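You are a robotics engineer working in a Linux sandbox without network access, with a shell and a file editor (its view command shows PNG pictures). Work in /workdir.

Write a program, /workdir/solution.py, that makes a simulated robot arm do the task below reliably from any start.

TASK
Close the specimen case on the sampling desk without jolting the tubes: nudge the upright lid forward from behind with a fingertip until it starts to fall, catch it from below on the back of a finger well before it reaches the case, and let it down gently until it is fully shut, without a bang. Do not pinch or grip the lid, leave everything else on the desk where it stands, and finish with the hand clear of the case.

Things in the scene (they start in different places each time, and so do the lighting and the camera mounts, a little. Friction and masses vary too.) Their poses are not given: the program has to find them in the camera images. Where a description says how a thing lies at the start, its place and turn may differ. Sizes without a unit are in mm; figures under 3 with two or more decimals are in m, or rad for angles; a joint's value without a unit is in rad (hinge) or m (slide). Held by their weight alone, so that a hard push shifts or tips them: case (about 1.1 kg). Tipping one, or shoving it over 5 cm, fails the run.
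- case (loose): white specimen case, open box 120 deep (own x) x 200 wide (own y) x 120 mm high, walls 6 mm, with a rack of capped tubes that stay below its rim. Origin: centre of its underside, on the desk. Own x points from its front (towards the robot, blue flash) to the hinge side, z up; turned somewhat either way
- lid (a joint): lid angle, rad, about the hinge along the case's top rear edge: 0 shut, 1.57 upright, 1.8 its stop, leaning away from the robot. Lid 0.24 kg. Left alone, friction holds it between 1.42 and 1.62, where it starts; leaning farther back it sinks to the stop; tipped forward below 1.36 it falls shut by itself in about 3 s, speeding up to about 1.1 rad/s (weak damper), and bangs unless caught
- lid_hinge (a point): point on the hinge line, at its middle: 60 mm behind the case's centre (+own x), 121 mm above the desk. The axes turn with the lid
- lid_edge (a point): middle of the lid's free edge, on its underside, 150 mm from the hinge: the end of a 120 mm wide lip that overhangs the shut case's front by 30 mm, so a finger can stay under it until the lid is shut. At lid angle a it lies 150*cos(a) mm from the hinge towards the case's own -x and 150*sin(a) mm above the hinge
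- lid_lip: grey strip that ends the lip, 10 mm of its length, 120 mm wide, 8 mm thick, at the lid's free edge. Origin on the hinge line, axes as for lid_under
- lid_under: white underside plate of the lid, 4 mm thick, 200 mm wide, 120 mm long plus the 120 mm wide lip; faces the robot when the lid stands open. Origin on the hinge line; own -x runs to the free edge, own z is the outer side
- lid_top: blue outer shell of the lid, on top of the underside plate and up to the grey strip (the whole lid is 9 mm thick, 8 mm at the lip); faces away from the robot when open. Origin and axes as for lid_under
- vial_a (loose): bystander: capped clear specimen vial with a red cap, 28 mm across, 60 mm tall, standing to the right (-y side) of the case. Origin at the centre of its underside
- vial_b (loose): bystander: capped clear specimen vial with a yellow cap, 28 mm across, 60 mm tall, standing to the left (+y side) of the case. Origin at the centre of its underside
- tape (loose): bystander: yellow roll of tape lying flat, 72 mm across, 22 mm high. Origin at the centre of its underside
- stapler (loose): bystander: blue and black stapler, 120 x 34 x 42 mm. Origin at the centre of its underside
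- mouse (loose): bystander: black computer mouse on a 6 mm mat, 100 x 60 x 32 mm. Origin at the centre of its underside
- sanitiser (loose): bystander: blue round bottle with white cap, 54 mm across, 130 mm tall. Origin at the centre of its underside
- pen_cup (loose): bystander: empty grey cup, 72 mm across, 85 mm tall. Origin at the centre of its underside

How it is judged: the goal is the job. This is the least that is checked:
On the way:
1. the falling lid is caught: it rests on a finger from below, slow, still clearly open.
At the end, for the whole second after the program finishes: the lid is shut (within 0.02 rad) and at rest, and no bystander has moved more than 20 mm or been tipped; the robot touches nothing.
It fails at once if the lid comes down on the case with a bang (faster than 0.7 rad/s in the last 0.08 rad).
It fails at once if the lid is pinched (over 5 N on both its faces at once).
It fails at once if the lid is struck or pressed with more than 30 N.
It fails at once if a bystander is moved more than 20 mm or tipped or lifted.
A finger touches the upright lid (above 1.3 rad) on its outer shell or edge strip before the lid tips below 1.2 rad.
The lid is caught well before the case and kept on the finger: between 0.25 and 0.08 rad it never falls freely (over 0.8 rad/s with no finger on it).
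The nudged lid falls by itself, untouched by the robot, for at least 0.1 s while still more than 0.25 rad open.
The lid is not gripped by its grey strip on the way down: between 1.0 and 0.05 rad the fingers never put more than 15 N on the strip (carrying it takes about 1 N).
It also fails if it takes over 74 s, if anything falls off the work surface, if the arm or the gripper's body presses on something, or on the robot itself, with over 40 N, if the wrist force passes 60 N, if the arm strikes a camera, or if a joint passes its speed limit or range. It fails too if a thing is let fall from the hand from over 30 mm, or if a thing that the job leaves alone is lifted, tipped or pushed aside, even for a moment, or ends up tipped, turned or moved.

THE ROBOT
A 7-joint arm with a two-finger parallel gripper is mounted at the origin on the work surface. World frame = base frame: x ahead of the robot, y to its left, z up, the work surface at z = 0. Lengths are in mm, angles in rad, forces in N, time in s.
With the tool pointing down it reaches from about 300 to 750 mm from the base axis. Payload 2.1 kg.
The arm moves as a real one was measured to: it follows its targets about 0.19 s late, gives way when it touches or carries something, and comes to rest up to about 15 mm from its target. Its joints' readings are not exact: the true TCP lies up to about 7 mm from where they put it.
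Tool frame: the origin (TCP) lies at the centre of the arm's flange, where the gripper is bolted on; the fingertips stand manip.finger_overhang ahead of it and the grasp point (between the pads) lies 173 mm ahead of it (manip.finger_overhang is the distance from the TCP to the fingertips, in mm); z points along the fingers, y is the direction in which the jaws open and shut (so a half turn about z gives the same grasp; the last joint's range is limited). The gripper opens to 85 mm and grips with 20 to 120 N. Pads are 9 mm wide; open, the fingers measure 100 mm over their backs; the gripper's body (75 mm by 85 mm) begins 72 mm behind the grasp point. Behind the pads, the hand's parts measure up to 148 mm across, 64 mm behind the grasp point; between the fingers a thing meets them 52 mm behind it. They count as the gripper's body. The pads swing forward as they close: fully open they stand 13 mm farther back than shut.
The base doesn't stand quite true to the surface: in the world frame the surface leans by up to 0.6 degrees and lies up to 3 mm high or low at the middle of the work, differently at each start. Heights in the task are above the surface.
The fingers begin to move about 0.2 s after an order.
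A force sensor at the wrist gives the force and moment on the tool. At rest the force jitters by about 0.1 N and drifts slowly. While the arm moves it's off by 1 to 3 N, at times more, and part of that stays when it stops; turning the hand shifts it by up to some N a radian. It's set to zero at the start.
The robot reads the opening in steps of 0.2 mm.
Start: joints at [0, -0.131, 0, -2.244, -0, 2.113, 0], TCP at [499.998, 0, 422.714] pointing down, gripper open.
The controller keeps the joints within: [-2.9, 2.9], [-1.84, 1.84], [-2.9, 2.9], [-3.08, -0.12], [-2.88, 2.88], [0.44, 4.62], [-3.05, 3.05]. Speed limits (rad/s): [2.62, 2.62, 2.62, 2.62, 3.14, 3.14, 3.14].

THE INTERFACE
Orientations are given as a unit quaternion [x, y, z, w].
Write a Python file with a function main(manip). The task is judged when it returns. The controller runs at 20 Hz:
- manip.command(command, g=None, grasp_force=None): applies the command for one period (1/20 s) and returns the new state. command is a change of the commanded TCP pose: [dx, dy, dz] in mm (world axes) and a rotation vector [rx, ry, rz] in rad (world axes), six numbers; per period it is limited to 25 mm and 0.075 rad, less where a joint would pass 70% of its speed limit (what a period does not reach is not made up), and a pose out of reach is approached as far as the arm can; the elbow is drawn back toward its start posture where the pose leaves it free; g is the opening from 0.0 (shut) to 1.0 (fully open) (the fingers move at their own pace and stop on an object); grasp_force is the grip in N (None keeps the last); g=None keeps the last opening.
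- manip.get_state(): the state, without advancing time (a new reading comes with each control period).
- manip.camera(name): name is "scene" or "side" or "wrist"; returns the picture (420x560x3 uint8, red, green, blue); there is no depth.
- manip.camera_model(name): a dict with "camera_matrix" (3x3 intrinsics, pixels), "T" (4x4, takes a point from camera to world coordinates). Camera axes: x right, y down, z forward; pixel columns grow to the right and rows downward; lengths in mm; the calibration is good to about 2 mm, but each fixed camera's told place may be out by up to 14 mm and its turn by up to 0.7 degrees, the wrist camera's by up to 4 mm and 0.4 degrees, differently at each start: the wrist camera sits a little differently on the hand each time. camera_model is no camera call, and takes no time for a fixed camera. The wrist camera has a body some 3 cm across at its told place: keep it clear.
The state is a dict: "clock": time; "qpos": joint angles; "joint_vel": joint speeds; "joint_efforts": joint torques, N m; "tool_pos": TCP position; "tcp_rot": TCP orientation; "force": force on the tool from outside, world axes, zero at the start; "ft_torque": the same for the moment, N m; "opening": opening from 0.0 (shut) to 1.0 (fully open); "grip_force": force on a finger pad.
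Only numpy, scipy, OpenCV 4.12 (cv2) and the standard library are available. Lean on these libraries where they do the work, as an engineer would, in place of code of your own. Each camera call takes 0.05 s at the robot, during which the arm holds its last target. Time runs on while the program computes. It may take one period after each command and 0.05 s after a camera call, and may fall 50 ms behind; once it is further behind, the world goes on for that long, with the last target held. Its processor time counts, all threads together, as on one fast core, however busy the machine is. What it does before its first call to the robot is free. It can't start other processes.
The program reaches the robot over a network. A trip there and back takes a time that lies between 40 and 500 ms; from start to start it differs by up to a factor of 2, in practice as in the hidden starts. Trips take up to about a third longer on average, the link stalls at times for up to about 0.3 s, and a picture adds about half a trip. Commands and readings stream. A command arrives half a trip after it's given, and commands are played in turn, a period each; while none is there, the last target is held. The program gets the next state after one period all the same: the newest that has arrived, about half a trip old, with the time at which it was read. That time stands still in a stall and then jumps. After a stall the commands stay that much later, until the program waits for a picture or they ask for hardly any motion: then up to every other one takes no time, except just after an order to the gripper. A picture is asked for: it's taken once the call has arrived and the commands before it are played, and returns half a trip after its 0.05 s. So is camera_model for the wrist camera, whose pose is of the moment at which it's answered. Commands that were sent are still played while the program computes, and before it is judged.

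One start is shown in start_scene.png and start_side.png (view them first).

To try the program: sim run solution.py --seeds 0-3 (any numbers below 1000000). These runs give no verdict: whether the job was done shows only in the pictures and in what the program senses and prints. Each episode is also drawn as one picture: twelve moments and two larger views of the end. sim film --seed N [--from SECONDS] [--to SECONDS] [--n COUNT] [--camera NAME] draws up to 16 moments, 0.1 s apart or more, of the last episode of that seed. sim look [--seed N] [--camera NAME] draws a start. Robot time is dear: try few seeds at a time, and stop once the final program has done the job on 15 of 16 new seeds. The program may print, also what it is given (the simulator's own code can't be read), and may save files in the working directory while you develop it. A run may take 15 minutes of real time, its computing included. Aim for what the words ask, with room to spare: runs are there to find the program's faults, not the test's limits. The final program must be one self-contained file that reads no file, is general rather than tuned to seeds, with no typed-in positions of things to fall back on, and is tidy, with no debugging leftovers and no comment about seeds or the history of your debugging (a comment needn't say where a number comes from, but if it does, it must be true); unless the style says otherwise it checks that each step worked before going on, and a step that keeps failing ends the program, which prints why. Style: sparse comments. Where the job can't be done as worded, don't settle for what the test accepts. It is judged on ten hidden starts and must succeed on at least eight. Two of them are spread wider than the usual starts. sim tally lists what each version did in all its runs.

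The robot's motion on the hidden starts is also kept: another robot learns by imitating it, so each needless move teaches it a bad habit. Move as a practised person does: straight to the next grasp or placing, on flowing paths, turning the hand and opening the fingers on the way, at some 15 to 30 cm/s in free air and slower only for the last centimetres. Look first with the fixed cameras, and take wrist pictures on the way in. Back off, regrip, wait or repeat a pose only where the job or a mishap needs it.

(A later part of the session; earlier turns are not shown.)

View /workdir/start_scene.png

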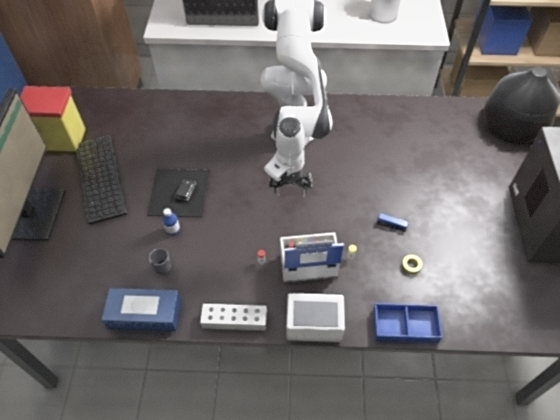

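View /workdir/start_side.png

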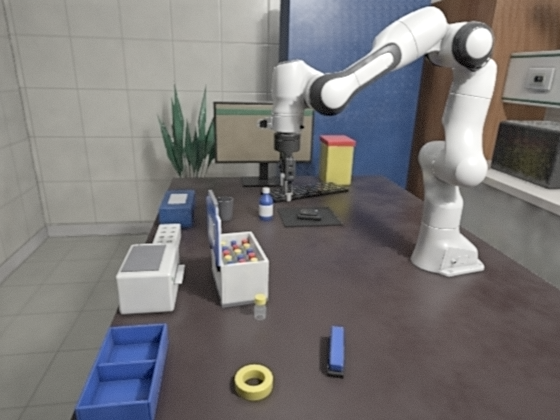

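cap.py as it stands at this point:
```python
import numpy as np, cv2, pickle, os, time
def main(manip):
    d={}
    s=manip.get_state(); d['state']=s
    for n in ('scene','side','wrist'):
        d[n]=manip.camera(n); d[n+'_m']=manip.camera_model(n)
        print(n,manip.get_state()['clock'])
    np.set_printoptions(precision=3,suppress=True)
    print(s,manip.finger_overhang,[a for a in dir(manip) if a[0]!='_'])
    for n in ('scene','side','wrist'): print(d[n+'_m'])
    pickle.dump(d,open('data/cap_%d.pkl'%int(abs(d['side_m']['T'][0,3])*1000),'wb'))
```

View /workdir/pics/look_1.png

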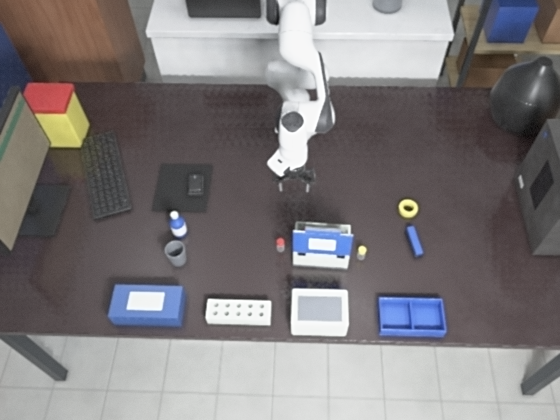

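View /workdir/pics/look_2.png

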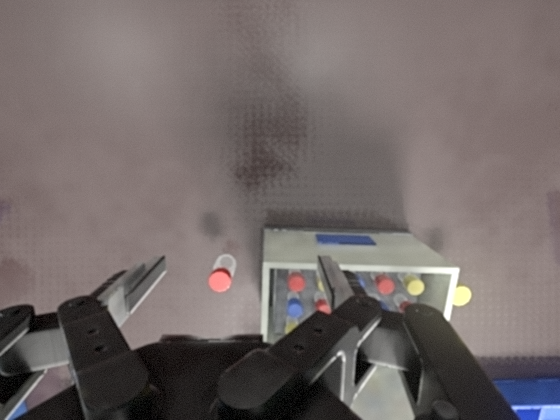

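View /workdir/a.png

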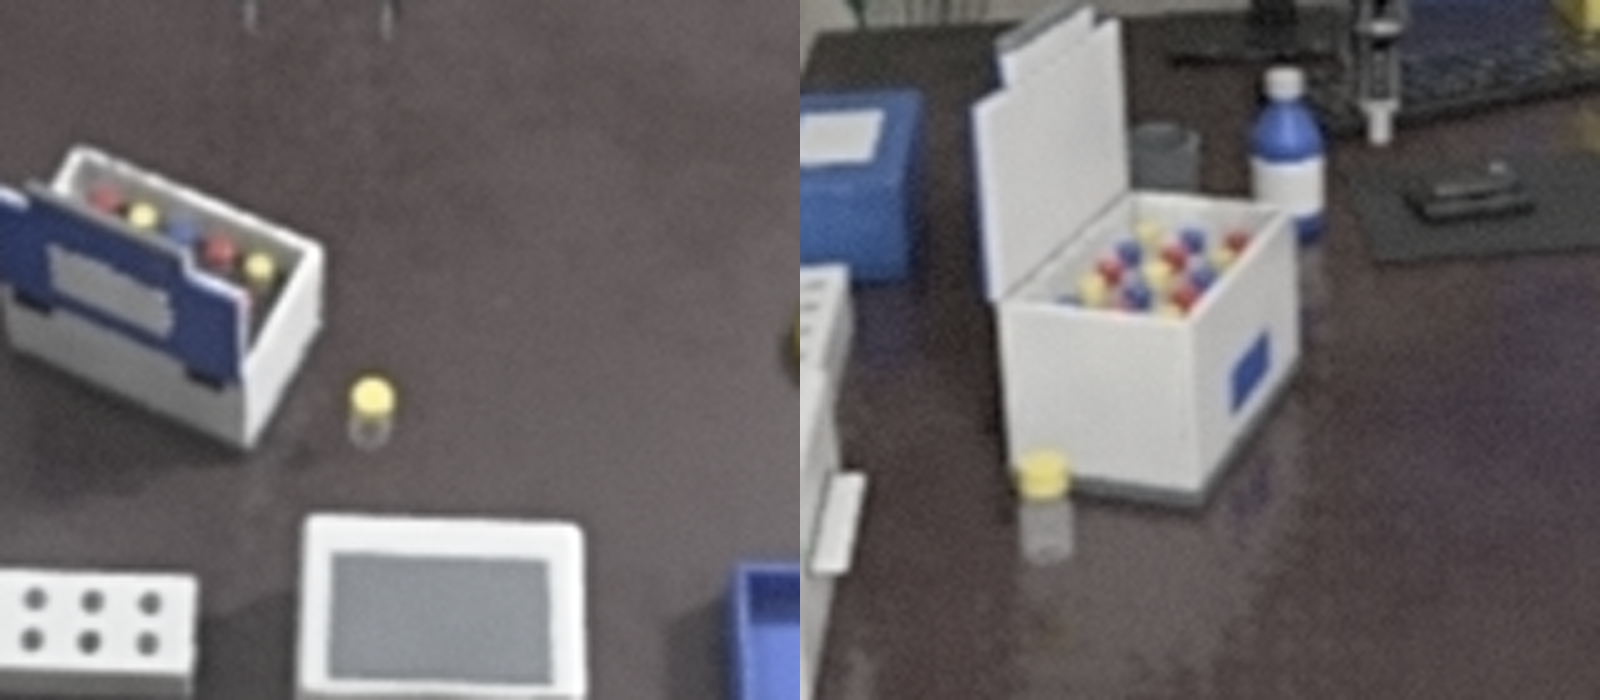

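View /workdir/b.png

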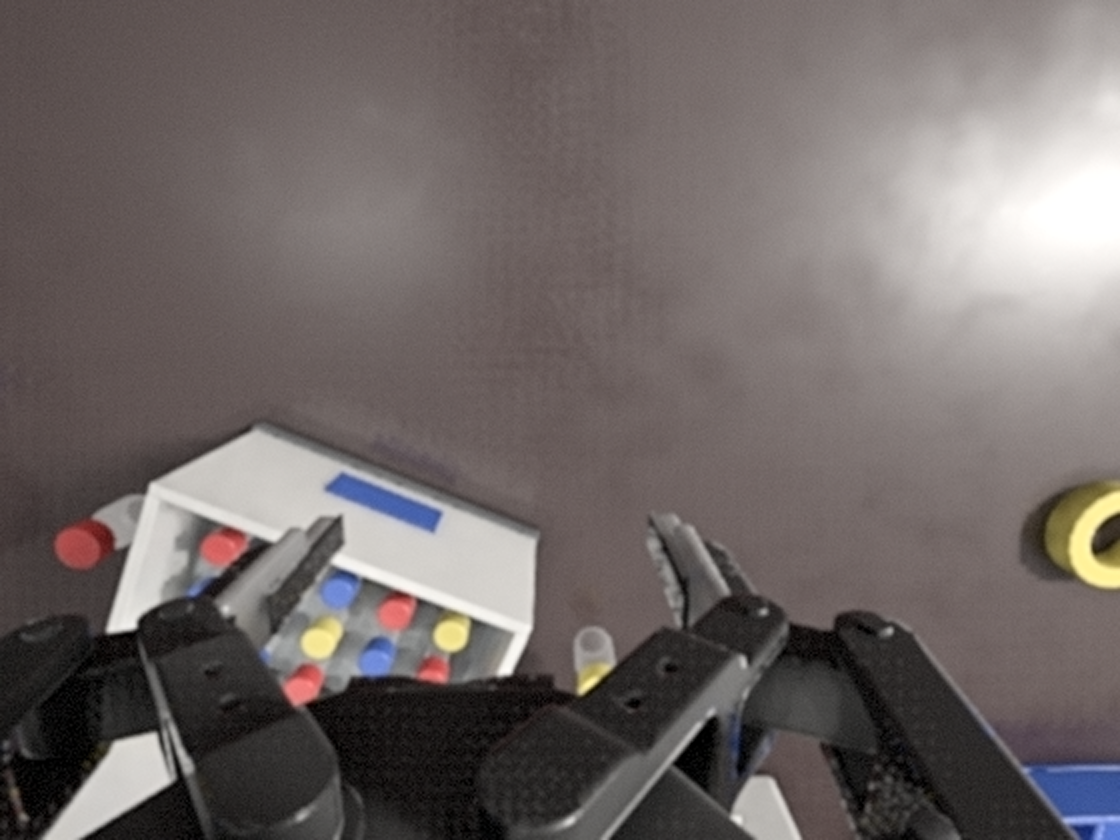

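```bash
cd /workdir; sed -i '/print(s,/d; /print(d\[n/d' cap.py; sim run cap.py --seeds 1-7 | grep -E "seed|wrist [0-9]"; ls -tr data
cat > mont.py <<'E'
import pickle,cv2,numpy as np,glob,os
rows=[]
for f in sorted(glob.glob('data/cap_*'),key=os.path.getmtime):
    d=pickle.load(open(f,'rb'))
    rows.append(np.hstack([d['scene'][130:370,170:410],d['side'][130:370,120:360],cv2.resize(d['wrist'],(320,240),interpolation=cv2.INTER_AREA)]))
    print(d['wrist_m']['T'][:3].round(3).tolist(),d['wrist_m']['camera_matrix'][[0,0,1],[0,2,2]].round(1),d['state']['tool_pos'].round(1))
cv2.imwrite('a.png',np.hstack([np.vstack(rows[:4]),np.vstack(rows[4:8])])[...,::-1])
E
python3 mont.py
cat > kin.py <<'E'
import numpy as np
from scipy.spatial.transform import Rotation as R
DH=[(0,333,0),(0,0,-np.pi/2),(0,316,np.pi/2),(82.5,0,np.pi/2),(-82.5,384,-np.pi/2),(0,0,np.pi/2),(88,107,np.pi/2)]
def fk(q):
    T=np.eye(4);Ts=[]
    for (a,d,al),t in zip(DH,q):
        c,s,ca,sa=np.cos(t),np.sin(t),np.cos(al),np.sin(al)
        T=T@np.array([[c,-s,0,a],[s*ca,c*ca,-sa,-d*sa],[s*sa,c*sa,ca,d*ca],[0,0,0,1]]);Ts.append(T)
    return Ts
q0=np.array([0,-.131,0,-2.244,0,2.113,0])
def ik(p,Rm,q):
    for i in range(300):
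        Ts=fk(q);T=Ts[-1]
        J=np.array([np.r_[np.cross(t[:3,2],T[:3,3]-t[:3,3])/1000,t[:3,2]] for t in Ts]).T
        e=np.r_[(p-T[:3,3])/1000,R.from_matrix(Rm@T[:3,:3].T).as_rotvec()]
        Jp=np.linalg.pinv(J);q=q+.1*Jp@e+.02*(np.eye(7)-Jp@J)@(q0-q)
    return q,Ts
if __name__=='__main__':
  np.set_printoptions(precision=2,suppress=True)
  print(fk(q0)[-1])
  for cx in (540,600,680):
   for yaw in (0,.5,-.5):
    q=q0
    for tx,tz,th in((75,255,25),(-45,200,50),(-72,100,60)):
        t=np.radians(th);Z=R.from_euler('z',yaw).as_matrix()
        z=np.array([np.sin(t),0,-np.cos(t)]);y=np.array([np.cos(t),0,np.sin(t)]);Rm=Z@np.c_[np.cross(y,z),y,z]
        p=np.array([cx,0,0])+Z@[tx,0,tz]-191.4*Rm[:,2]
        q,Ts=ik(p,Rm,q);print(cx,yaw,th,q,Ts[4][:3,3])
E
python3 kin.py
```

View /workdir/a.png

```text
seed 1: ran (2.74 s)
    wrist 1.325
seed 2: ran (2.21 s)
    wrist 0.8417
seed 3: ran (2.43 s)
    wrist 1.0417
seed 4: ran (2.52 s)
    wrist 1.1333
seed 5: ran (2.84 s)
    wrist 1.4167
seed 6: ran (2.68 s)
    wrist 1.2833
seed 7: ran (2.55 s)
    wrist 1.1667
cap_655798.pkl
cap_677109.pkl
cap_658585.pkl
cap_667270.pkl
cap_651910.pkl
cap_658057.pkl
cap_657993.pkl
cap_643672.pkl
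[[-0.001, 0.971, 0.237, 433.297], [1.0, 0.0, 0.001, 17.007], [0.0, 0.237, -0.971, 403.171]] [299.2 275.2 211.1] [500.3   0.  423.2]
[[-0.001, 0.971, 0.237, 433.297], [1.0, 0.0, 0.001, 17.007], [0.0, 0.237, -0.971, 403.169]] [299.2 275.2 211.1] [500.3   0.  423.2]
[[-0.001, 0.971, 0.237, 433.295], [1.0, 0.0, 0.001, 17.004], [0.0, 0.237, -0.971, 403.169]] [299.2 275.2 211.1] [500.3   0.  423.2]
[[-0.001, 0.971, 0.237, 433.296], [1.0, 0.0, 0.001, 17.006], [0.0, 0.237, -0.971, 403.173]] [299.2 275.2 211.1] [500.3   0.  423.2]
[[-0.001, 0.971, 0.237, 433.297], [1.0, 0.0, 0.001, 17.008], [0.0, 0.237, -0.971, 403.169]] [299.2 275.2 211.1] [500.3   0.  423.2]
[[-0.001, 0.971, 0.237, 433.295], [1.0, 0.0, 0.001, 17.004], [0.0, 0.237, -0.971, 403.169]] [299.2 275.2 211.1] [500.3   0.  423.2]
[[-0.001, 0.971, 0.237, 433.297], [1.0, 0.0, 0.001, 17.007], [0.0, 0.237, -0.971, 403.17]] [299.2 275.2 211.1] [500.3  -0.  423.2]
[[-0.001, 0.971, 0.237, 433.297], [1.0, 0.0, 0.001, 17.008], [0.0, 0.237, -0.971, 403.172]] [299.2 275.2 211.1] [500.3  -0.  423.2]
[[  1.    -0.    -0.   500.01]
 [ -0.    -1.    -0.    -0.  ]
 [ -0.     0.    -1.   422.58]
 [  0.     0.     0.     1.  ]]
540 0 25 [ 0.1  -0.09 -0.1  -2.31 -0.02  2.66 -1.56] [409.14  -1.14 488.25]
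540 0 50 [-0.34 -0.25  0.28 -3.04 -0.19  3.68 -1.4 ] [210.66 -14.88 325.37]
540 0 60 [ 0.34  0.58 -0.32 -2.98 -0.03  4.58 -1.38] [166.37 -16.63 174.36]
540 0.5 25 [ 0.14 -0.09 -0.14 -2.28  0.35  2.55 -2.32] [415.23   0.39 498.3 ]
540 0.5 50 [-0.1  -0.33 -0.07 -2.74  1.61  2.66 -3.67] [288.55 -50.81 425.85]
540 0.5 60 [-0.2  -0.01 -0.18 -2.79  2.03  2.3  -4.34] [ 270.54 -110.54  320.13]
540 -0.5 25 [ 0.02 -0.09 -0.02 -2.28 -0.37  2.55 -0.8 ] [415.5   -1.68 498.7 ]
540 -0.5 50 [ 0.08 -0.33  0.09 -2.74 -1.61  2.67  0.53] [288.58  50.82 425.87]
540 -0.5 60 [ 0.2  -0.01  0.19 -2.79 -2.03  2.3   1.2 ] [270.54 110.54 320.13]
600 0 25 [-0.08  0.08  0.08 -2.1  -0.01  2.62 -1.56] [469.14  -0.73 488.25]
600 0 50 [-0.15 -0.08  0.14 -2.86 -0.03  3.65 -1.54] [269.87  -2.46 324.42]
600 0 60 [ 0.33  0.55 -0.33 -2.84 -0.04  4.41 -1.39] [226.31 -16.01 174.26]
600 0.5 25 [-0.12  0.09  0.13 -2.07  0.33  2.52 -2.31] [474.96  -0.93 497.9 ]
600 0.5 50 [-0.08 -0.15 -0.06 -2.56  1.63  2.67 -3.67] [348.3  -50.75 425.61]
600 0.5 60 [-0.06  0.11 -0.26 -2.62  2.07  2.32 -4.28] [ 327.5  -107.    318.45]
600 -0.5 25 [-0.02  0.09  0.02 -2.07 -0.35  2.51 -0.82] [475.17  -0.14 498.22]
600 -0.5 50 [ 0.06 -0.15  0.08 -2.56 -1.63  2.67  0.53] [348.31  50.75 425.63]
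600 -0.5 60 [ 0.14  0.11  0.18 -2.62 -2.07  2.32  1.14] [327.75 107.28 318.59]
680 0 25 [-0.2   0.32  0.22 -1.78 -0.12  2.53 -1.5 ] [549.34  -6.36 488.35]
680 0 50 [ 0.21  0.11 -0.23 -2.61 -0.06  3.58 -1.5 ] [349.97  -5.84 324.54]
680 0 60 [ 0.34  0.58 -0.35 -2.62 -0.07  4.23 -1.35] [306.63 -19.12 174.81]
680 0.5 25 [-0.36  0.34  0.4  -1.75  0.12  2.45 -2.16] [553.52 -13.27 494.55]
680 0.5 50 [-0.07  0.06 -0.05 -2.32  1.6   2.68 -3.6 ] [423.78 -49.87 421.39]
680 0.5 60 [ 0.1   0.28 -0.35 -2.39  2.09  2.33 -4.17] [ 401.24 -100.4   314.41]
680 -0.5 25 [-0.04  0.32  0.05 -1.75 -0.34  2.42 -0.85] [554.74   2.16 497.53]
680 -0.5 50 [ 0.07  0.06  0.05 -2.32 -1.6   2.68  0.45] [423.78  49.87 421.39]
680 -0.5 60 [ 0.1   0.27  0.15 -2.39 -2.08  2.37  1.05] [402.72 101.89 315.44]
```

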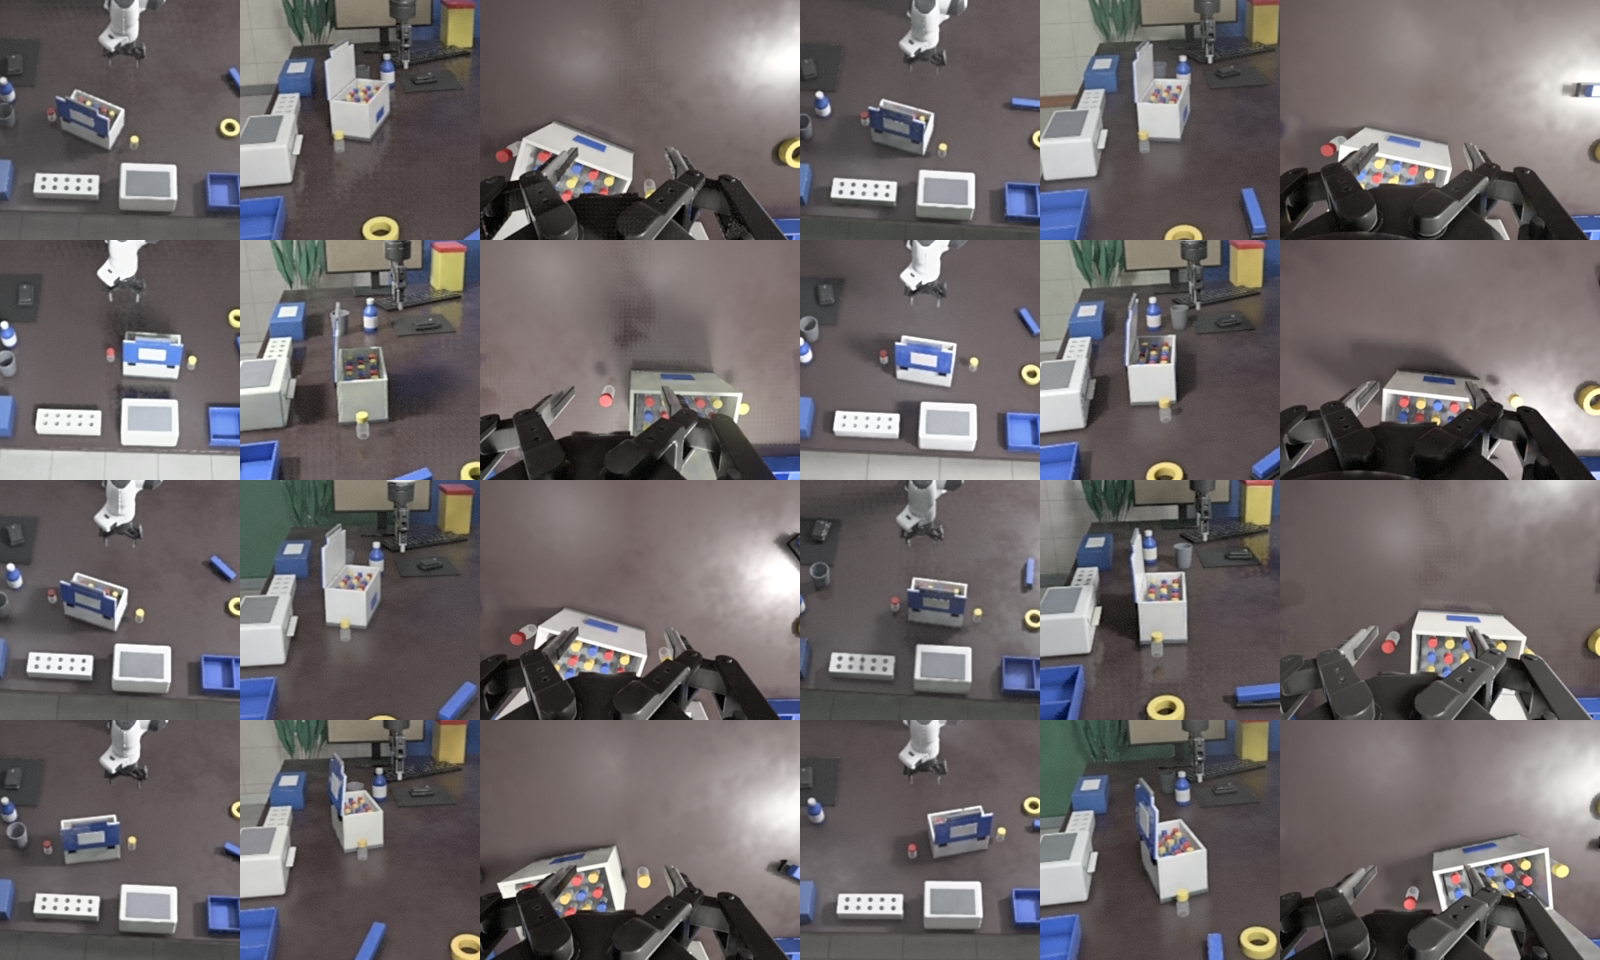

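```bash
cd /workdir; cat > kin2.py <<'E'
from kin import *
np.set_printoptions(precision=2,suppress=True,linewidth=200)
def pose(c,yaw,tx,tz,th,sg=1):
    Z=R.from_euler('z',yaw).as_matrix();tip=np.r_[c,0]+Z@[tx,0,tz]
    b=np.arctan2(tip[1],tip[0]);t=np.radians(th)
    z=np.array([np.sin(t)*np.cos(b),np.sin(t)*np.sin(b),-np.cos(t)])
    y=sg*np.cross(z,Z[:,1]);y/=np.linalg.norm(y)
    return tip-191.4*z,np.c_[np.cross(y,z),y,z]
def step(p,Rm,q,k):
    for i in range(4):
        Ts=fk(q);T=Ts[-1]
        J=np.array([np.r_[np.cross(t[:3,2],T[:3,3]-t[:3,3])/1000,t[:3,2]] for t in Ts]).T
        e=np.r_[(p-T[:3,3])/1000,R.from_matrix(Rm@T[:3,:3].T).as_rotvec()]
        Jp=J.T@np.linalg.inv(J@J.T+1e-5*np.eye(6));q=q+Jp@e+(i==0)*k*(np.eye(7)-Jp@J)@(q0-q)
    return q,np.linalg.svd(J)[1][-1]
for k in (.01,.1):
 for c,yaw in (((600,0),.5),((600,100),-.5),((560,-100),-.5),((660,100),.5),((560,100),0),((660,-120),.5)):
    q=q0;p1,R1=pose(c,yaw,85,290,25);T=fk(q0)[-1];rv=R.from_matrix(R1@T[:3,:3].T).as_rotvec()
    for s in np.linspace(0,1,40): q,_=step(T[:3,3]*(1-s)+s*p1,R.from_rotvec(rv*s).as_matrix()@T[:3,:3],q,k)
    W=np.array([(85,290,25),(25,260,25),(-40,200,50),(-72,100,57)],float);o=[]
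    for a,b,n in zip(W,W[1:],(30,18,40)):
        m=0;sm=9
        for s in np.linspace(0,1,n+1)[1:]:
            qn,sv=step(*pose(c,yaw,*(a+(b-a)*s)),q,k);m=np.maximum(m,abs(qn-q)*20);q=qn;sm=min(sm,sv)
        o.append((m.max().round(2),sm.round(3)))
    print(k,c,yaw,np.array(o).ravel(),q)
E
python3 kin2.py
```

```text
0.01 (600, 0) 0.5 [0.16 0.2  1.29 0.05 0.32 0.11] [-0.04  0.46 -0.03 -2.83 -0.    4.28 -1.89]
0.01 (600, 100) -0.5 [0.15 0.2  1.26 0.04 0.31 0.11] [ 0.27  0.46 -0.02 -2.79 -0.    4.24 -1.09]
0.01 (560, -100) -0.5 [0.16 0.2  1.35 0.07 0.36 0.1 ] [-0.24  0.45  0.11 -2.93  0.02  4.37 -1.42]
0.01 (660, 100) 0.5 [0.2  0.17 4.75 0.01 0.28 0.1 ] [ 0.38  0.51 -0.28 -2.65 -0.07  4.14 -1.63]
0.01 (560, 100) 0 [0.17 0.21 1.36 0.07 0.37 0.11] [ 0.17  0.45  0.03 -2.93  0.    4.38 -1.47]
0.01 (660, -120) 0.5 [0.17 0.18 1.18 0.02 0.27 0.1 ] [-0.05  0.51 -0.22 -2.61 -0.06  4.11 -1.92]
0.1 (600, 0) 0.5 [0.16 0.2  4.28 0.03 0.74 0.08] [ 0.25  0.48 -0.32 -2.83 -0.06  4.28 -1.74]
0.1 (600, 100) -0.5 [0.15 0.2  1.54 0.04 0.31 0.1 ] [ 0.32  0.46 -0.08 -2.79 -0.02  4.24 -1.06]
0.1 (560, -100) -0.5 [0.16 0.2  2.69 0.05 0.57 0.08] [ 0.1   0.46 -0.23 -2.92 -0.04  4.37 -1.25]
0.1 (660, 100) 0.5 [0.2  0.17 5.58 0.01 0.42 0.09] [ 0.41  0.51 -0.32 -2.65 -0.08  4.15 -1.61]
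0.1 (560, 100) 0 [0.17 0.21 2.08 0.06 0.4  0.08] [ 0.31  0.45 -0.11 -2.93 -0.02  4.38 -1.41]
0.1 (660, -120) 0.5 [0.17 0.18 3.35 0.02 0.28 0.09] [ 0.24  0.58 -0.53 -2.6  -0.15  4.12 -1.7 ]
```

```bash
cd /workdir; cat > kin3.py <<'E'
from kin import *
from scipy.optimize import least_squares
np.set_printoptions(precision=2,suppress=True,linewidth=200)
ths=range(10,85,5)
print('th',list(ths))
for cx in (560,620,680):
  for tx,tz in ((85,290),(25,260),(-10,255),(-45,205),(-70,150),(-75,100),(-120,110)):
    o=[];q=q0[[1,3,5]]
    for th in ths:
        t=np.radians(th);z=np.array([np.sin(t),0,-np.cos(t)]);p=np.array([cx+tx,0,tz])-191.4*z
        Q=lambda v:np.array([0,v[0],0,v[1],0,v[2],0])
        q=least_squares(lambda v:np.r_[(fk(Q(v))[-1][:3,3]-p)/1000,fk(Q(v))[-1][:3,2]-z],q).x
        Ts=fk(Q(q));T=Ts[-1]
        J=np.array([np.r_[np.cross(t[:3,2],T[:3,3]-t[:3,3])/1000,t[:3,2]] for t in Ts]).T
        o.append('%3d%s'%(1000*np.linalg.svd(J)[1][-1],'!' if q[1]<-3.0 or q[2]>4.5 else ' '))
    print(cx,'%4d %4d'%(tx,tz),' '.join(o))
E
python3 kin3.py
```

```text
th [10, 15, 20, 25, 30, 35, 40, 45, 50, 55, 60, 65, 70, 75, 80]
560   85  290 179  191  202  212  213  161  109   59   32   61  102  138  168  193  214 
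560   25  260 206  215  223  228  195  148  104   73   71   95  124  151  172  184  190!
560  -10  255 217  224  229  229  206  166  128  100   91  103  124  145  158  163  172!
560  -45  205 228  229  223  209  167  128  100   93  106  126! 140! 143! 149  158! 170!
560  -70  150 227  217  192  143   99   77   89  114! 135! 135! 139! 146! 157! 170! 184!
560  -75  100 222  171  106   46   45   91  128  146  146  149  156! 166! 179! 192! 206!
560 -120  110 200  184  153  109   87!  96! 116! 115! 115! 121! 130! 142! 157! 172! 188!
620   85  290 149  165  179  191  201  171  115   59   18   53   98  139  173  202  227 
620   25  260 185  196  206  215  186  131   75   24   39   85  125  159  186  208  219 
620  -10  255 199  209  217  224  182  131   81   46   57   94  129  158  182  199  204 
620  -45  205 216  223  229  186  131   79   44   61   99  133  160  179  184  191! 200!
620  -70  150 226  230  178  117   56   24   68  112  145  168  174  179  187! 196! 207!
620  -75  100 229  185  119   53   29   80  125  158  179  182  187  194! 203! 213! 222!
620 -120  110 228  185  122   59   32   76  118  146  152  154  160  169! 180! 193! 206!
680   85  290 105  129  148  164  177  188  152  102   68   71  101  138  173  203  219 
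680   25  260 156  171  184  195  205  149   93   44   42   82  124  161  192  218  228 
680  -10  255 175  188  199  208  187  130   72   17   39   87  129  164  192  216  226 
680  -45  205 197  207  215  192  133   72   15   44   93  134  167  192  212  219  223!
680  -70  150 211  219  196  134   73   30   62  108  147  176  198  210  214  220! 225!
680  -75  100 215  221  161  104   70   84  122  157  184  204  215  218  223! 227! 228!
680 -120  110 226  201  137   71   25   65  113  150  175  188  191  197  205! 214! 222!
```

```bash
cd /workdir; cat > kin2.py <<'E'
from kin import *
np.set_printoptions(precision=2,suppress=True,linewidth=200)
def pose(c,yaw,tx,tz,ph):
    Z=R.from_euler('z',yaw).as_matrix();tip=np.r_[c,0]+Z@[tx,0,tz]
    dy=yaw-np.arctan2(c[1],c[0]);s=1 if dy>0 else -1
    sk=s*np.clip(.68-.8*abs(dy),0.1,1);t=np.radians(ph)
    z=np.array([np.sin(t)*np.cos(sk),np.sin(sk),-np.cos(t)*np.cos(sk)]);y=-s*np.array([np.cos(t),0,np.sin(t)])
    Rm=Z@np.c_[np.cross(y,z),y,z]
    return tip-191.4*Rm[:,2],Rm
def step(p,Rm,q,k):
    for i in range(4):
        Ts=fk(q);T=Ts[-1]
        J=np.array([np.r_[np.cross(t[:3,2],T[:3,3]-t[:3,3])/1000,t[:3,2]] for t in Ts]).T
        e=np.r_[(p-T[:3,3])/1000,R.from_matrix(Rm@T[:3,:3].T).as_rotvec()]
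        Jp=J.T@np.linalg.inv(J@J.T+1e-5*np.eye(6));q=q+Jp@e+(i==0)*k*(np.eye(7)-Jp@J)@(q0-q)
    return q,np.linalg.svd(J)[1][-1]
for k in (.05,):
 for c,yaw in (((600,0),.5),((600,0),.01),((540,0),-.01),((700,0),-.01),((600,100),-.5),((560,-100),-.5),((660,100),.5),((560,100),0),((660,-120),.5),((700,-150),-.6),((700,150),-.6)):
    q=q0;p1,R1=pose(c,yaw,85,290,25);T=fk(q0)[-1];rv=R.from_matrix(R1@T[:3,:3].T).as_rotvec()
    for s in np.linspace(0,1,40): q,_=step(T[:3,3]*(1-s)+s*p1,R.from_rotvec(rv*s).as_matrix()@T[:3,:3],q,k)
    W=np.array([(85,290,25),(25,260,25),(-55,190,48),(-72,100,57)],float);o=[];q1=q
    for a,b,n in zip(W,W[1:],(30,16,40)):
        m=0;sm=9
        for s in np.linspace(0,1,n+1)[1:]:
            qn,sv=step(*pose(c,yaw,*(a+(b-a)*s)),q,k);m=np.maximum(m,abs(qn-q)*20);q=qn;sm=min(sm,sv)
        o.append((m.max().round(2),sm.round(3)))
    print(c,yaw,np.array(o).ravel(),q1,q,fk(q)[4][:3,3].round())
E
python3 kin2.py
cat > vis.py <<'E'
import cv2
import numpy as np
from scipy.optimize import least_squares
from scipy.spatial.transform import Rotation

# A case estimate is the vector [x, y, z, yaw, lid angle].
HINGE = np.array([60.0, 0.0, 121.0])
BOXES = (  # (on the lid, low corner, high corner)
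    (False, (-60, -100, 10), (60, 100, 120)),
    (True, (-120, -100, 0), (0, 100, 9)),
    (True, (-150, -60, 0), (-120, 60, 8)),
)


def frame(rotvec, origin):
    T = np.eye(4)
    T[:3, :3] = cv2.Rodrigues(np.array(rotvec, float))[0]
    T[:3, 3] = origin
    return T


def transform(T, points):
    return points @ T[:3, :3].T + T[:3, 3]


def part_frames(case):
    body = frame((0, 0, case[3]), case[:3])
    return body, body @ frame((0, case[4], 0), HINGE)


def box_contour(low, high, eye, spacing=6.0):
    """Points, directions and outward vectors of a box's outline as seen from eye."""
    bounds = np.array([low, high], float)
    facing = np.array([eye < bounds[0], eye > bounds[1]])
    rows = []
    for along, i, j in ((0, 1, 2), (1, 2, 0), (2, 0, 1)):
        steps = np.arange(low[along] + spacing / 2 + 1, high[along] - 2, spacing)
        for a, b in np.ndindex(2, 2):
            if facing[a, i] != facing[b, j]:
                row = np.zeros((3, len(steps), 3))
                row[0, :, along], row[0, :, i], row[0, :, j] = steps, bounds[a, i], bounds[b, j]
                row[1, :, along] = 1
                row[2, :, i], row[2, :, j] = 2 * a - 1, 2 * b - 1
                rows.append(row)
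    return np.concatenate(rows, axis=1)


class View:
    """A picture with its camera, and the means to match the case's outline to it."""

    def __init__(self, image, K, T, hidden=None):
        self.image, self.K, self.T = image.astype(np.float32), np.asarray(K), np.asarray(T)
        self.usable = np.ones(image.shape[:2], np.float32)
        if hidden is not None:
            self.usable[hidden] = 0
        smooth = cv2.GaussianBlur(self.image, (0, 0), 0.7)
        self.gx = cv2.Sobel(smooth, -1, 1, 0, scale=1 / 8)
        self.gy = cv2.Sobel(smooth, -1, 0, 1, scale=1 / 8)

    def project(self, points):
        p = (points - self.T[:3, 3]) @ self.T[:3, :3] @ self.K.T
        return p[..., :2] / np.maximum(p[..., 2:], 1.0)

    def ray(self, pixel):
        return self.T[:3, :3] @ np.linalg.solve(self.K, [*pixel, 1.0])

    def outline(self, case):
        """The visible silhouette: part points, on-lid flags, pixels, outward normals."""
        frames = part_frames(case)
        inverses = [np.linalg.inv(T) for T in frames]
        eyes = [transform(T, self.T[:3, 3]) for T in inverses]
        parts = []
        for on_lid, low, high in BOXES:
            p, along, out = box_contour(low, high, eyes[on_lid])
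            parts.append((p, np.full(len(p), on_lid),
                          *transform(frames[on_lid], np.array([p, p + along, p + 2 * out]))))
        local, lid, world, ahead, outside = map(np.concatenate, zip(*parts))
        pixels = self.project(world)
        normals = (self.project(ahead) - pixels)[:, ::-1] * (1, -1)
        sign = np.sign(np.sum(normals * (self.project(outside) - pixels), axis=1))
        normals *= (sign / (np.linalg.norm(normals, axis=1) + 1e-9))[:, None]
        keep = sample(self.usable, pixels[None])[0] > 0.99
        for on_lid, low, high in BOXES:
            rays = transform(inverses[on_lid], outside) - eyes[on_lid]
            t = (np.array([low, high])[:, None] - eyes[on_lid]) / (rays + 1e-9)
            keep &= t.min(axis=0).max(axis=1) > t.max(axis=0).min(axis=1)
        return local[keep], lid[keep], pixels[keep], normals[keep]

    def edge_strength(self, pixels, normals, lid):
        """Any colour step counts for the lid; the white body must be the brighter side."""
        step = sample(self.gx, pixels) * normals[:, :1] + sample(self.gy, pixels) * normals[:, 1:]
        grey = step.mean(axis=-1)
        return np.where(lid, np.hypot(grey, step[..., 2] - step[..., 0]), np.maximum(-grey, 0))

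    def match(self, case, reach, stride=1):
        """Best outline score (0 to 1) and its pixel shift, within reach pixels."""
        _, lid, pixels, normals = self.outline(case)
        if len(pixels) < 20:
            return 0.0, np.zeros(2)
        shifts = np.mgrid[-reach:reach + 1:stride, -reach:reach + 1:stride].reshape(2, -1).T
        strength = self.edge_strength(pixels + shifts[:, None], normals, lid)
        scores = (strength / (strength + 8)).mean(axis=1)
        return scores.max(), shifts[scores.argmax()]

    def edge_points(self, case, reach, shift):
        local, lid, pixels, normals = self.outline(case)
        steps = np.arange(-reach, reach + 0.1, 0.25)
        probes = pixels + shift + steps[:, None, None] * normals
        strength = self.edge_strength(probes, normals, lid)
        best = strength.argmax(axis=0)
        ok = (strength.max(axis=0) > 4) & (best > 0) & (best < len(steps) - 1)
        return local[ok], lid[ok], probes[best, np.arange(len(best))][ok], normals[ok]


def sample(image, pixels):
    return cv2.remap(image, pixels.astype(np.float32), None, cv2.INTER_LINEAR)


def fit_case(views, shifts, guess, spread, pixel_slack):
    """Fit the outline to the pictures; each picture may be off by about pixel_slack."""
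    prior = np.r_[guess, np.zeros(2 * len(views))]
    sigma = np.r_[spread, np.full(2 * len(views), pixel_slack)]

    def residuals(x, found):
        body, lid_frame = part_frames(x)
        errors = [0.5 * (x - prior) / sigma]
        for view, shift, (local, lid, pixels, normals) in zip(views, x[5:].reshape(-1, 2), found):
            world = np.where(lid[:, None], transform(lid_frame, local), transform(body, local))
            errors.append(0.5 * np.sum((view.project(world) + shift - pixels) * normals, axis=1))
        return np.concatenate(errors)

    x = np.r_[guess, np.ravel(shifts)]
    for reach in (5, 3, 2):
        found = [v.edge_points(x, reach, s) for v, s in zip(views, x[5:].reshape(-1, 2))]
        x = least_squares(residuals, x, args=(found,), loss="soft_l1", f_scale=0.4,
                          x_scale=sigma, max_nfev=8).x
    score = np.mean([v.match(x, int(np.abs(x[5:]).max()) + 1)[0] for v in views])
    return x[:5], score


def find_case(scene, side):
    """Try each blue patch within reach as the lid, and keep the best outline match."""
    red, green, blue = cv2.split(cv2.GaussianBlur(scene.image, (0, 0), 0.8))
    mask = ((blue > 1.25 * np.maximum(red, green) + 6)).astype(np.uint8)
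    mask = cv2.morphologyEx(mask, cv2.MORPH_CLOSE, np.ones((5, 5), np.uint8))
    best = (0.0, None, None)
    for contour in cv2.findContours(mask, cv2.RETR_EXTERNAL, cv2.CHAIN_APPROX_SIMPLE)[0]:
        centre, size, _ = cv2.minAreaRect(contour)
        ray = scene.ray(centre)
        spot = scene.T[:3, 3] + ray * (HINGE[2] + 70 - scene.T[2, 3]) / ray[2]
        if max(size) < 30 or not 350 < np.hypot(*spot[:2]) < 880:
            continue
        for yaw in np.arange(-0.9, 0.91, 0.1):
            guess = np.array([spot[0] - 65 * np.cos(yaw), spot[1] - 65 * np.sin(yaw), 0, yaw, 1.52])
            scores, shifts = zip(*(view.match(guess, 10, 2) for view in (scene, side)))
            if np.mean(scores) > best[0]:
                best = (np.mean(scores), guess, shifts)
    if best[1] is None:
        return None, 0.0
    return fit_case((scene, side), best[2], best[1], (30, 30, 2, 0.2, 0.1), 3.0)
E
cat > tv.py <<'E'
from vis import *
import pickle,glob,os,time
cv2.setNumThreads(1)
np.set_printoptions(precision=3,suppress=True)
def draw(v,c,S=3,half=65):
    _,lid,p,n=v.outline(c);sh=v.match(c,8 if half<100 else 20)[1];p=p+sh
    im=cv2.resize(v.image.astype(np.uint8),None,fx=S,fy=S,interpolation=cv2.INTER_CUBIC)
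    for q in p: cv2.circle(im,tuple(((q+.5)*S-.5).round().astype(int).tolist()),1,(255,0,0),-1)
    return cv2.getRectSubPix(im,(2*half*S,2*half*S),tuple(p.mean(0)*S)),sh
if __name__=='__main__':
  o=[]
  for f in sorted(glob.glob('data/cap_*'),key=os.path.getmtime):
    d=pickle.load(open(f,'rb'));t=time.process_time()
    V=[View(d[n],d[n+'_m']['camera_matrix'],d[n+'_m']['T']) for n in('scene','side','wrist')]
    c,s=find_case(*V[:2]);print(c,s,time.process_time()-t,[draw(v,c)[1] for v in V[:2]])
    o.append(np.hstack([draw(v,c)[0] for v in V[:2]]))
  cv2.imwrite('a.png',np.hstack([np.vstack(o[:4]),np.vstack(o[4:8])])[...,::-1])
E
OMP_NUM_THREADS=1 python3 tv.py
```

View /workdir/a.png

```text
(600, 0) 0.5 [0.16 0.18 1.17 0.2  0.26 0.21] [-0.07  0.2  -0.04 -1.78  0.57  2.11  0.63] [-0.26  0.21 -0.16 -2.47  1.59  2.17 -0.84] [ 357. -162.  320.]
(600, 0) 0.01 [0.18 0.19 1.16 0.2  0.27 0.2 ] [-0.18  0.25 -0.09 -1.81  0.91  2.04  0.71] [-0.23  0.2  -0.16 -2.56  1.79  2.1  -0.77] [ 334. -139.  300.]
(540, 0) -0.01 [0.16 0.2  1.16 0.17 0.29 0.17] [ 0.15  0.08  0.14 -2.02 -0.92  2.06 -0.65] [ 0.22  0.1   0.25 -2.72 -1.74  2.07  0.83] [278. 142. 302.]
(700, 0) -0.01 [0.26 0.13 1.21 0.18 0.26 0.23] [ 0.23  0.56 -0.   -1.34 -0.84  1.98 -0.85] [ 0.28  0.38  0.02 -2.27 -1.8   2.18  0.65] [426. 134. 296.]
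(600, 100) -0.5 [0.15 0.18 1.15 0.2  0.25 0.21] [ 0.13  0.18  0.1  -1.81 -0.51  2.16 -0.56] [ 0.37  0.24  0.22 -2.41 -1.56  2.16  0.88] [340. 229. 322.]
(560, -100) -0.5 [0.16 0.19 1.16 0.2  0.27 0.19] [ 0.    0.14 -0.02 -1.88 -0.67  2.09 -0.66] [ 0.15  0.14  0.13 -2.59 -1.63  2.15  0.83] [342.  96. 316.]
(660, 100) 0.5 [0.22 0.14 1.2  0.18 0.26 0.23] [-0.03  0.45  0.05 -1.44  0.6   2.01  0.76] [-0.21  0.32  0.01 -2.31  1.63  2.22 -0.72] [430. -89. 312.]
(560, 100) 0 [0.17 0.19 1.17 0.18 0.28 0.18] [ 0.22  0.16  0.18 -1.88 -0.8   2.05 -0.67] [ 0.32  0.14  0.3  -2.62 -1.7   2.11  0.81] [282. 201. 310.]
(660, -120) 0.5 [0.18 0.15 1.14 0.18 0.24 0.22] [-0.16  0.38 -0.09 -1.53  0.5   2.09  0.59] [-0.44  0.36 -0.12 -2.22  1.55  2.2  -0.8 ] [ 394. -243.  319.]
(700, -150) -0.6 [0.31 0.1  1.22 0.15 0.25 0.21] [-0.02  0.65 -0.09 -1.14 -0.52  1.93 -0.83] [ 0.22  0.42 -0.12 -2.15 -1.57  2.28  0.66] [479.  53. 310.]
(700, 150) -0.6 [0.21 0.12 1.   0.15 0.21 0.2 ] [ 0.21  0.54  0.07 -1.28 -0.47  1.99 -0.52] [ 0.57  0.5   0.01 -1.99 -1.39  2.17  0.72] [436. 287. 314.]
[ 637.835 -106.767    1.873   -0.405    1.564] 0.7309593752520307 0.180259 [array([ 4, -8]), array([6, 4])]
[631.548 113.452   1.341  -0.04    1.558] 0.7245720966892236 0.2403130240000001 [array([-1,  0]), array([7, 0])]
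[644.173 -63.406   6.13   -0.297   1.524] 0.7613187562307422 0.20920989099999998 [array([ 3, -5]), array([2, 4])]
[ 625.393 -104.792    3.242    0.191    1.435] 0.7031253854883309 0.20227026700000006 [array([-4, -1]), array([ 3, -2])]
[655.728 -69.992  -0.058  -0.23    1.456] 0.6957819161125095 0.22687395700000001 [array([ 1, -8]), array([8, 1])]
[630.49   11.756   7.637  -0.12    1.445] 0.7902121234616871 0.193409524 [array([-2, -2]), array([1, 4])]
Traceback (most recent call last):
  File "/workdir/tv.py", line 15, in <module>
    c,s=find_case(*V[:2]);print(c,s,time.process_time()-t,[draw(v,c)[1] for v in V[:2]])
                                                           ~~~~^^^^^
  File "/workdir/tv.py", line 6, in draw
    _,lid,p,n=v.outline(c);sh=v.match(c,8 if half<100 else 20)[1];p=p+sh
              ~~~~~~~~~^^^
  File "/workdir/vis.py", line 69, in outline
    frames = part_frames(case)
  File "/workdir/vis.py", line 27, in part_frames
    body = frame((0, 0, case[3]), case[:3])
                        ~~~~^^^
TypeError: 'NoneType' object is not subscriptable
```

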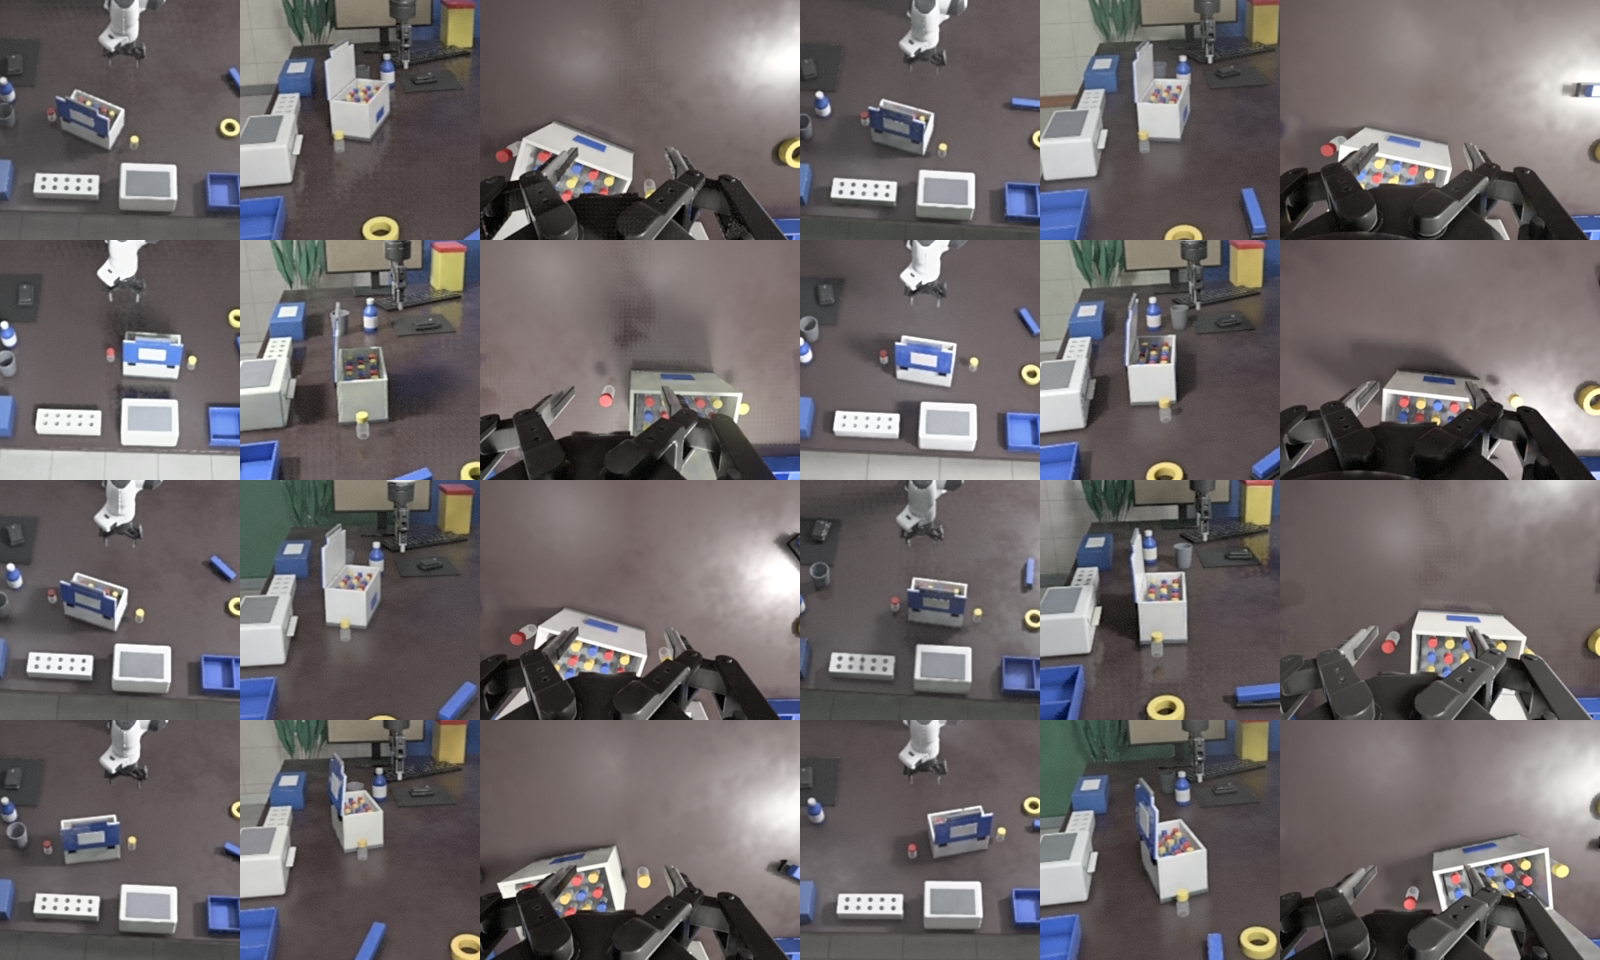

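```bash
cd /workdir; python3 - <<'E'
s=open('vis.py').read()
i=s.index('def find_case')
s=s[:i]+'''def lid_candidates(scene, count=4):
    """Places within reach that look bluest at the height of the upright lid's middle."""
    red, green, blue = cv2.split(scene.image)
    blueness = np.clip((blue - np.maximum(red, green)) / (blue + 20), 0, 0.25)
    grid = np.mgrid[350:850:5, -400:400:5, 0:1].transpose(1, 2, 3, 0)[:, :, 0] + (0, 0, HINGE[2] + 70)
    votes = sample(cv2.GaussianBlur(blueness, (0, 0), 18, sigmaY=10), scene.project(grid))
    for _ in range(count):
        spot = grid[np.unravel_index(votes.argmax(), votes.shape)]
        votes[np.linalg.norm(grid - spot, axis=2) < 45] = -1
        yield spot


def find_case(scene, side):
    trials = []
    for x, y, _ in lid_candidates(scene):
        for yaw in np.arange(-0.9, 0.91, 0.1):
            guess = np.array([x - 60 * np.cos(yaw), y - 60 * np.sin(yaw), 0, yaw, 1.52])
            scores, shifts = zip(*(view.match(guess, 12, 2) for view in (scene, side)))
            trials.append((np.mean(scores), shifts, guess))
    _, shifts, guess = max(trials, key=lambda trial: trial[0])
    return fit_case((scene, side), shifts, guess, (30, 30, 0.3, 0.2, 0.1), 1.0)
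'''
open('vis.py','w').write(s)
E
OMP_NUM_THREADS=1 python3 tv.py
```

View /workdir/a.png

```text
[619.771 -98.509   0.036  -0.414   1.576] 0.7231047192891803 0.6199522680000001 [array([ 1, -5]), array([0, 3])]
[621.185 114.437   0.039  -0.034   1.499] 0.7427391599784514 0.5532633920000001 [array([-1,  2]), array([ 2, -1])]
[637.837 -58.45    0.057  -0.302   1.525] 0.7627743265418923 0.5638789479999999 [array([ 1, -4]), array([0, 1])]
[ 620.092 -107.379    0.062    0.19     1.438] 0.7049724472316563 0.516737279 [array([-4,  0]), array([ 1, -3])]
[625.512 -62.928   0.036  -0.245   1.545] 0.7230348767516173 0.500634131 [array([-1, -7]), array([0, 2])]
[628.012  10.31    0.039  -0.123   1.45 ] 0.7939270149213821 0.44847385200000023 [array([-2, -2]), array([0, 2])]
[618.185  84.483   0.067  -0.079   1.607] 0.7121885770025496 0.5048291129999996 [array([-4,  0]), array([ 2, -3])]
[590.177 137.604   0.083   0.209   1.488] 0.7290013673413638 0.49720314099999996 [array([ 1, -5]), array([-3, -2])]
```

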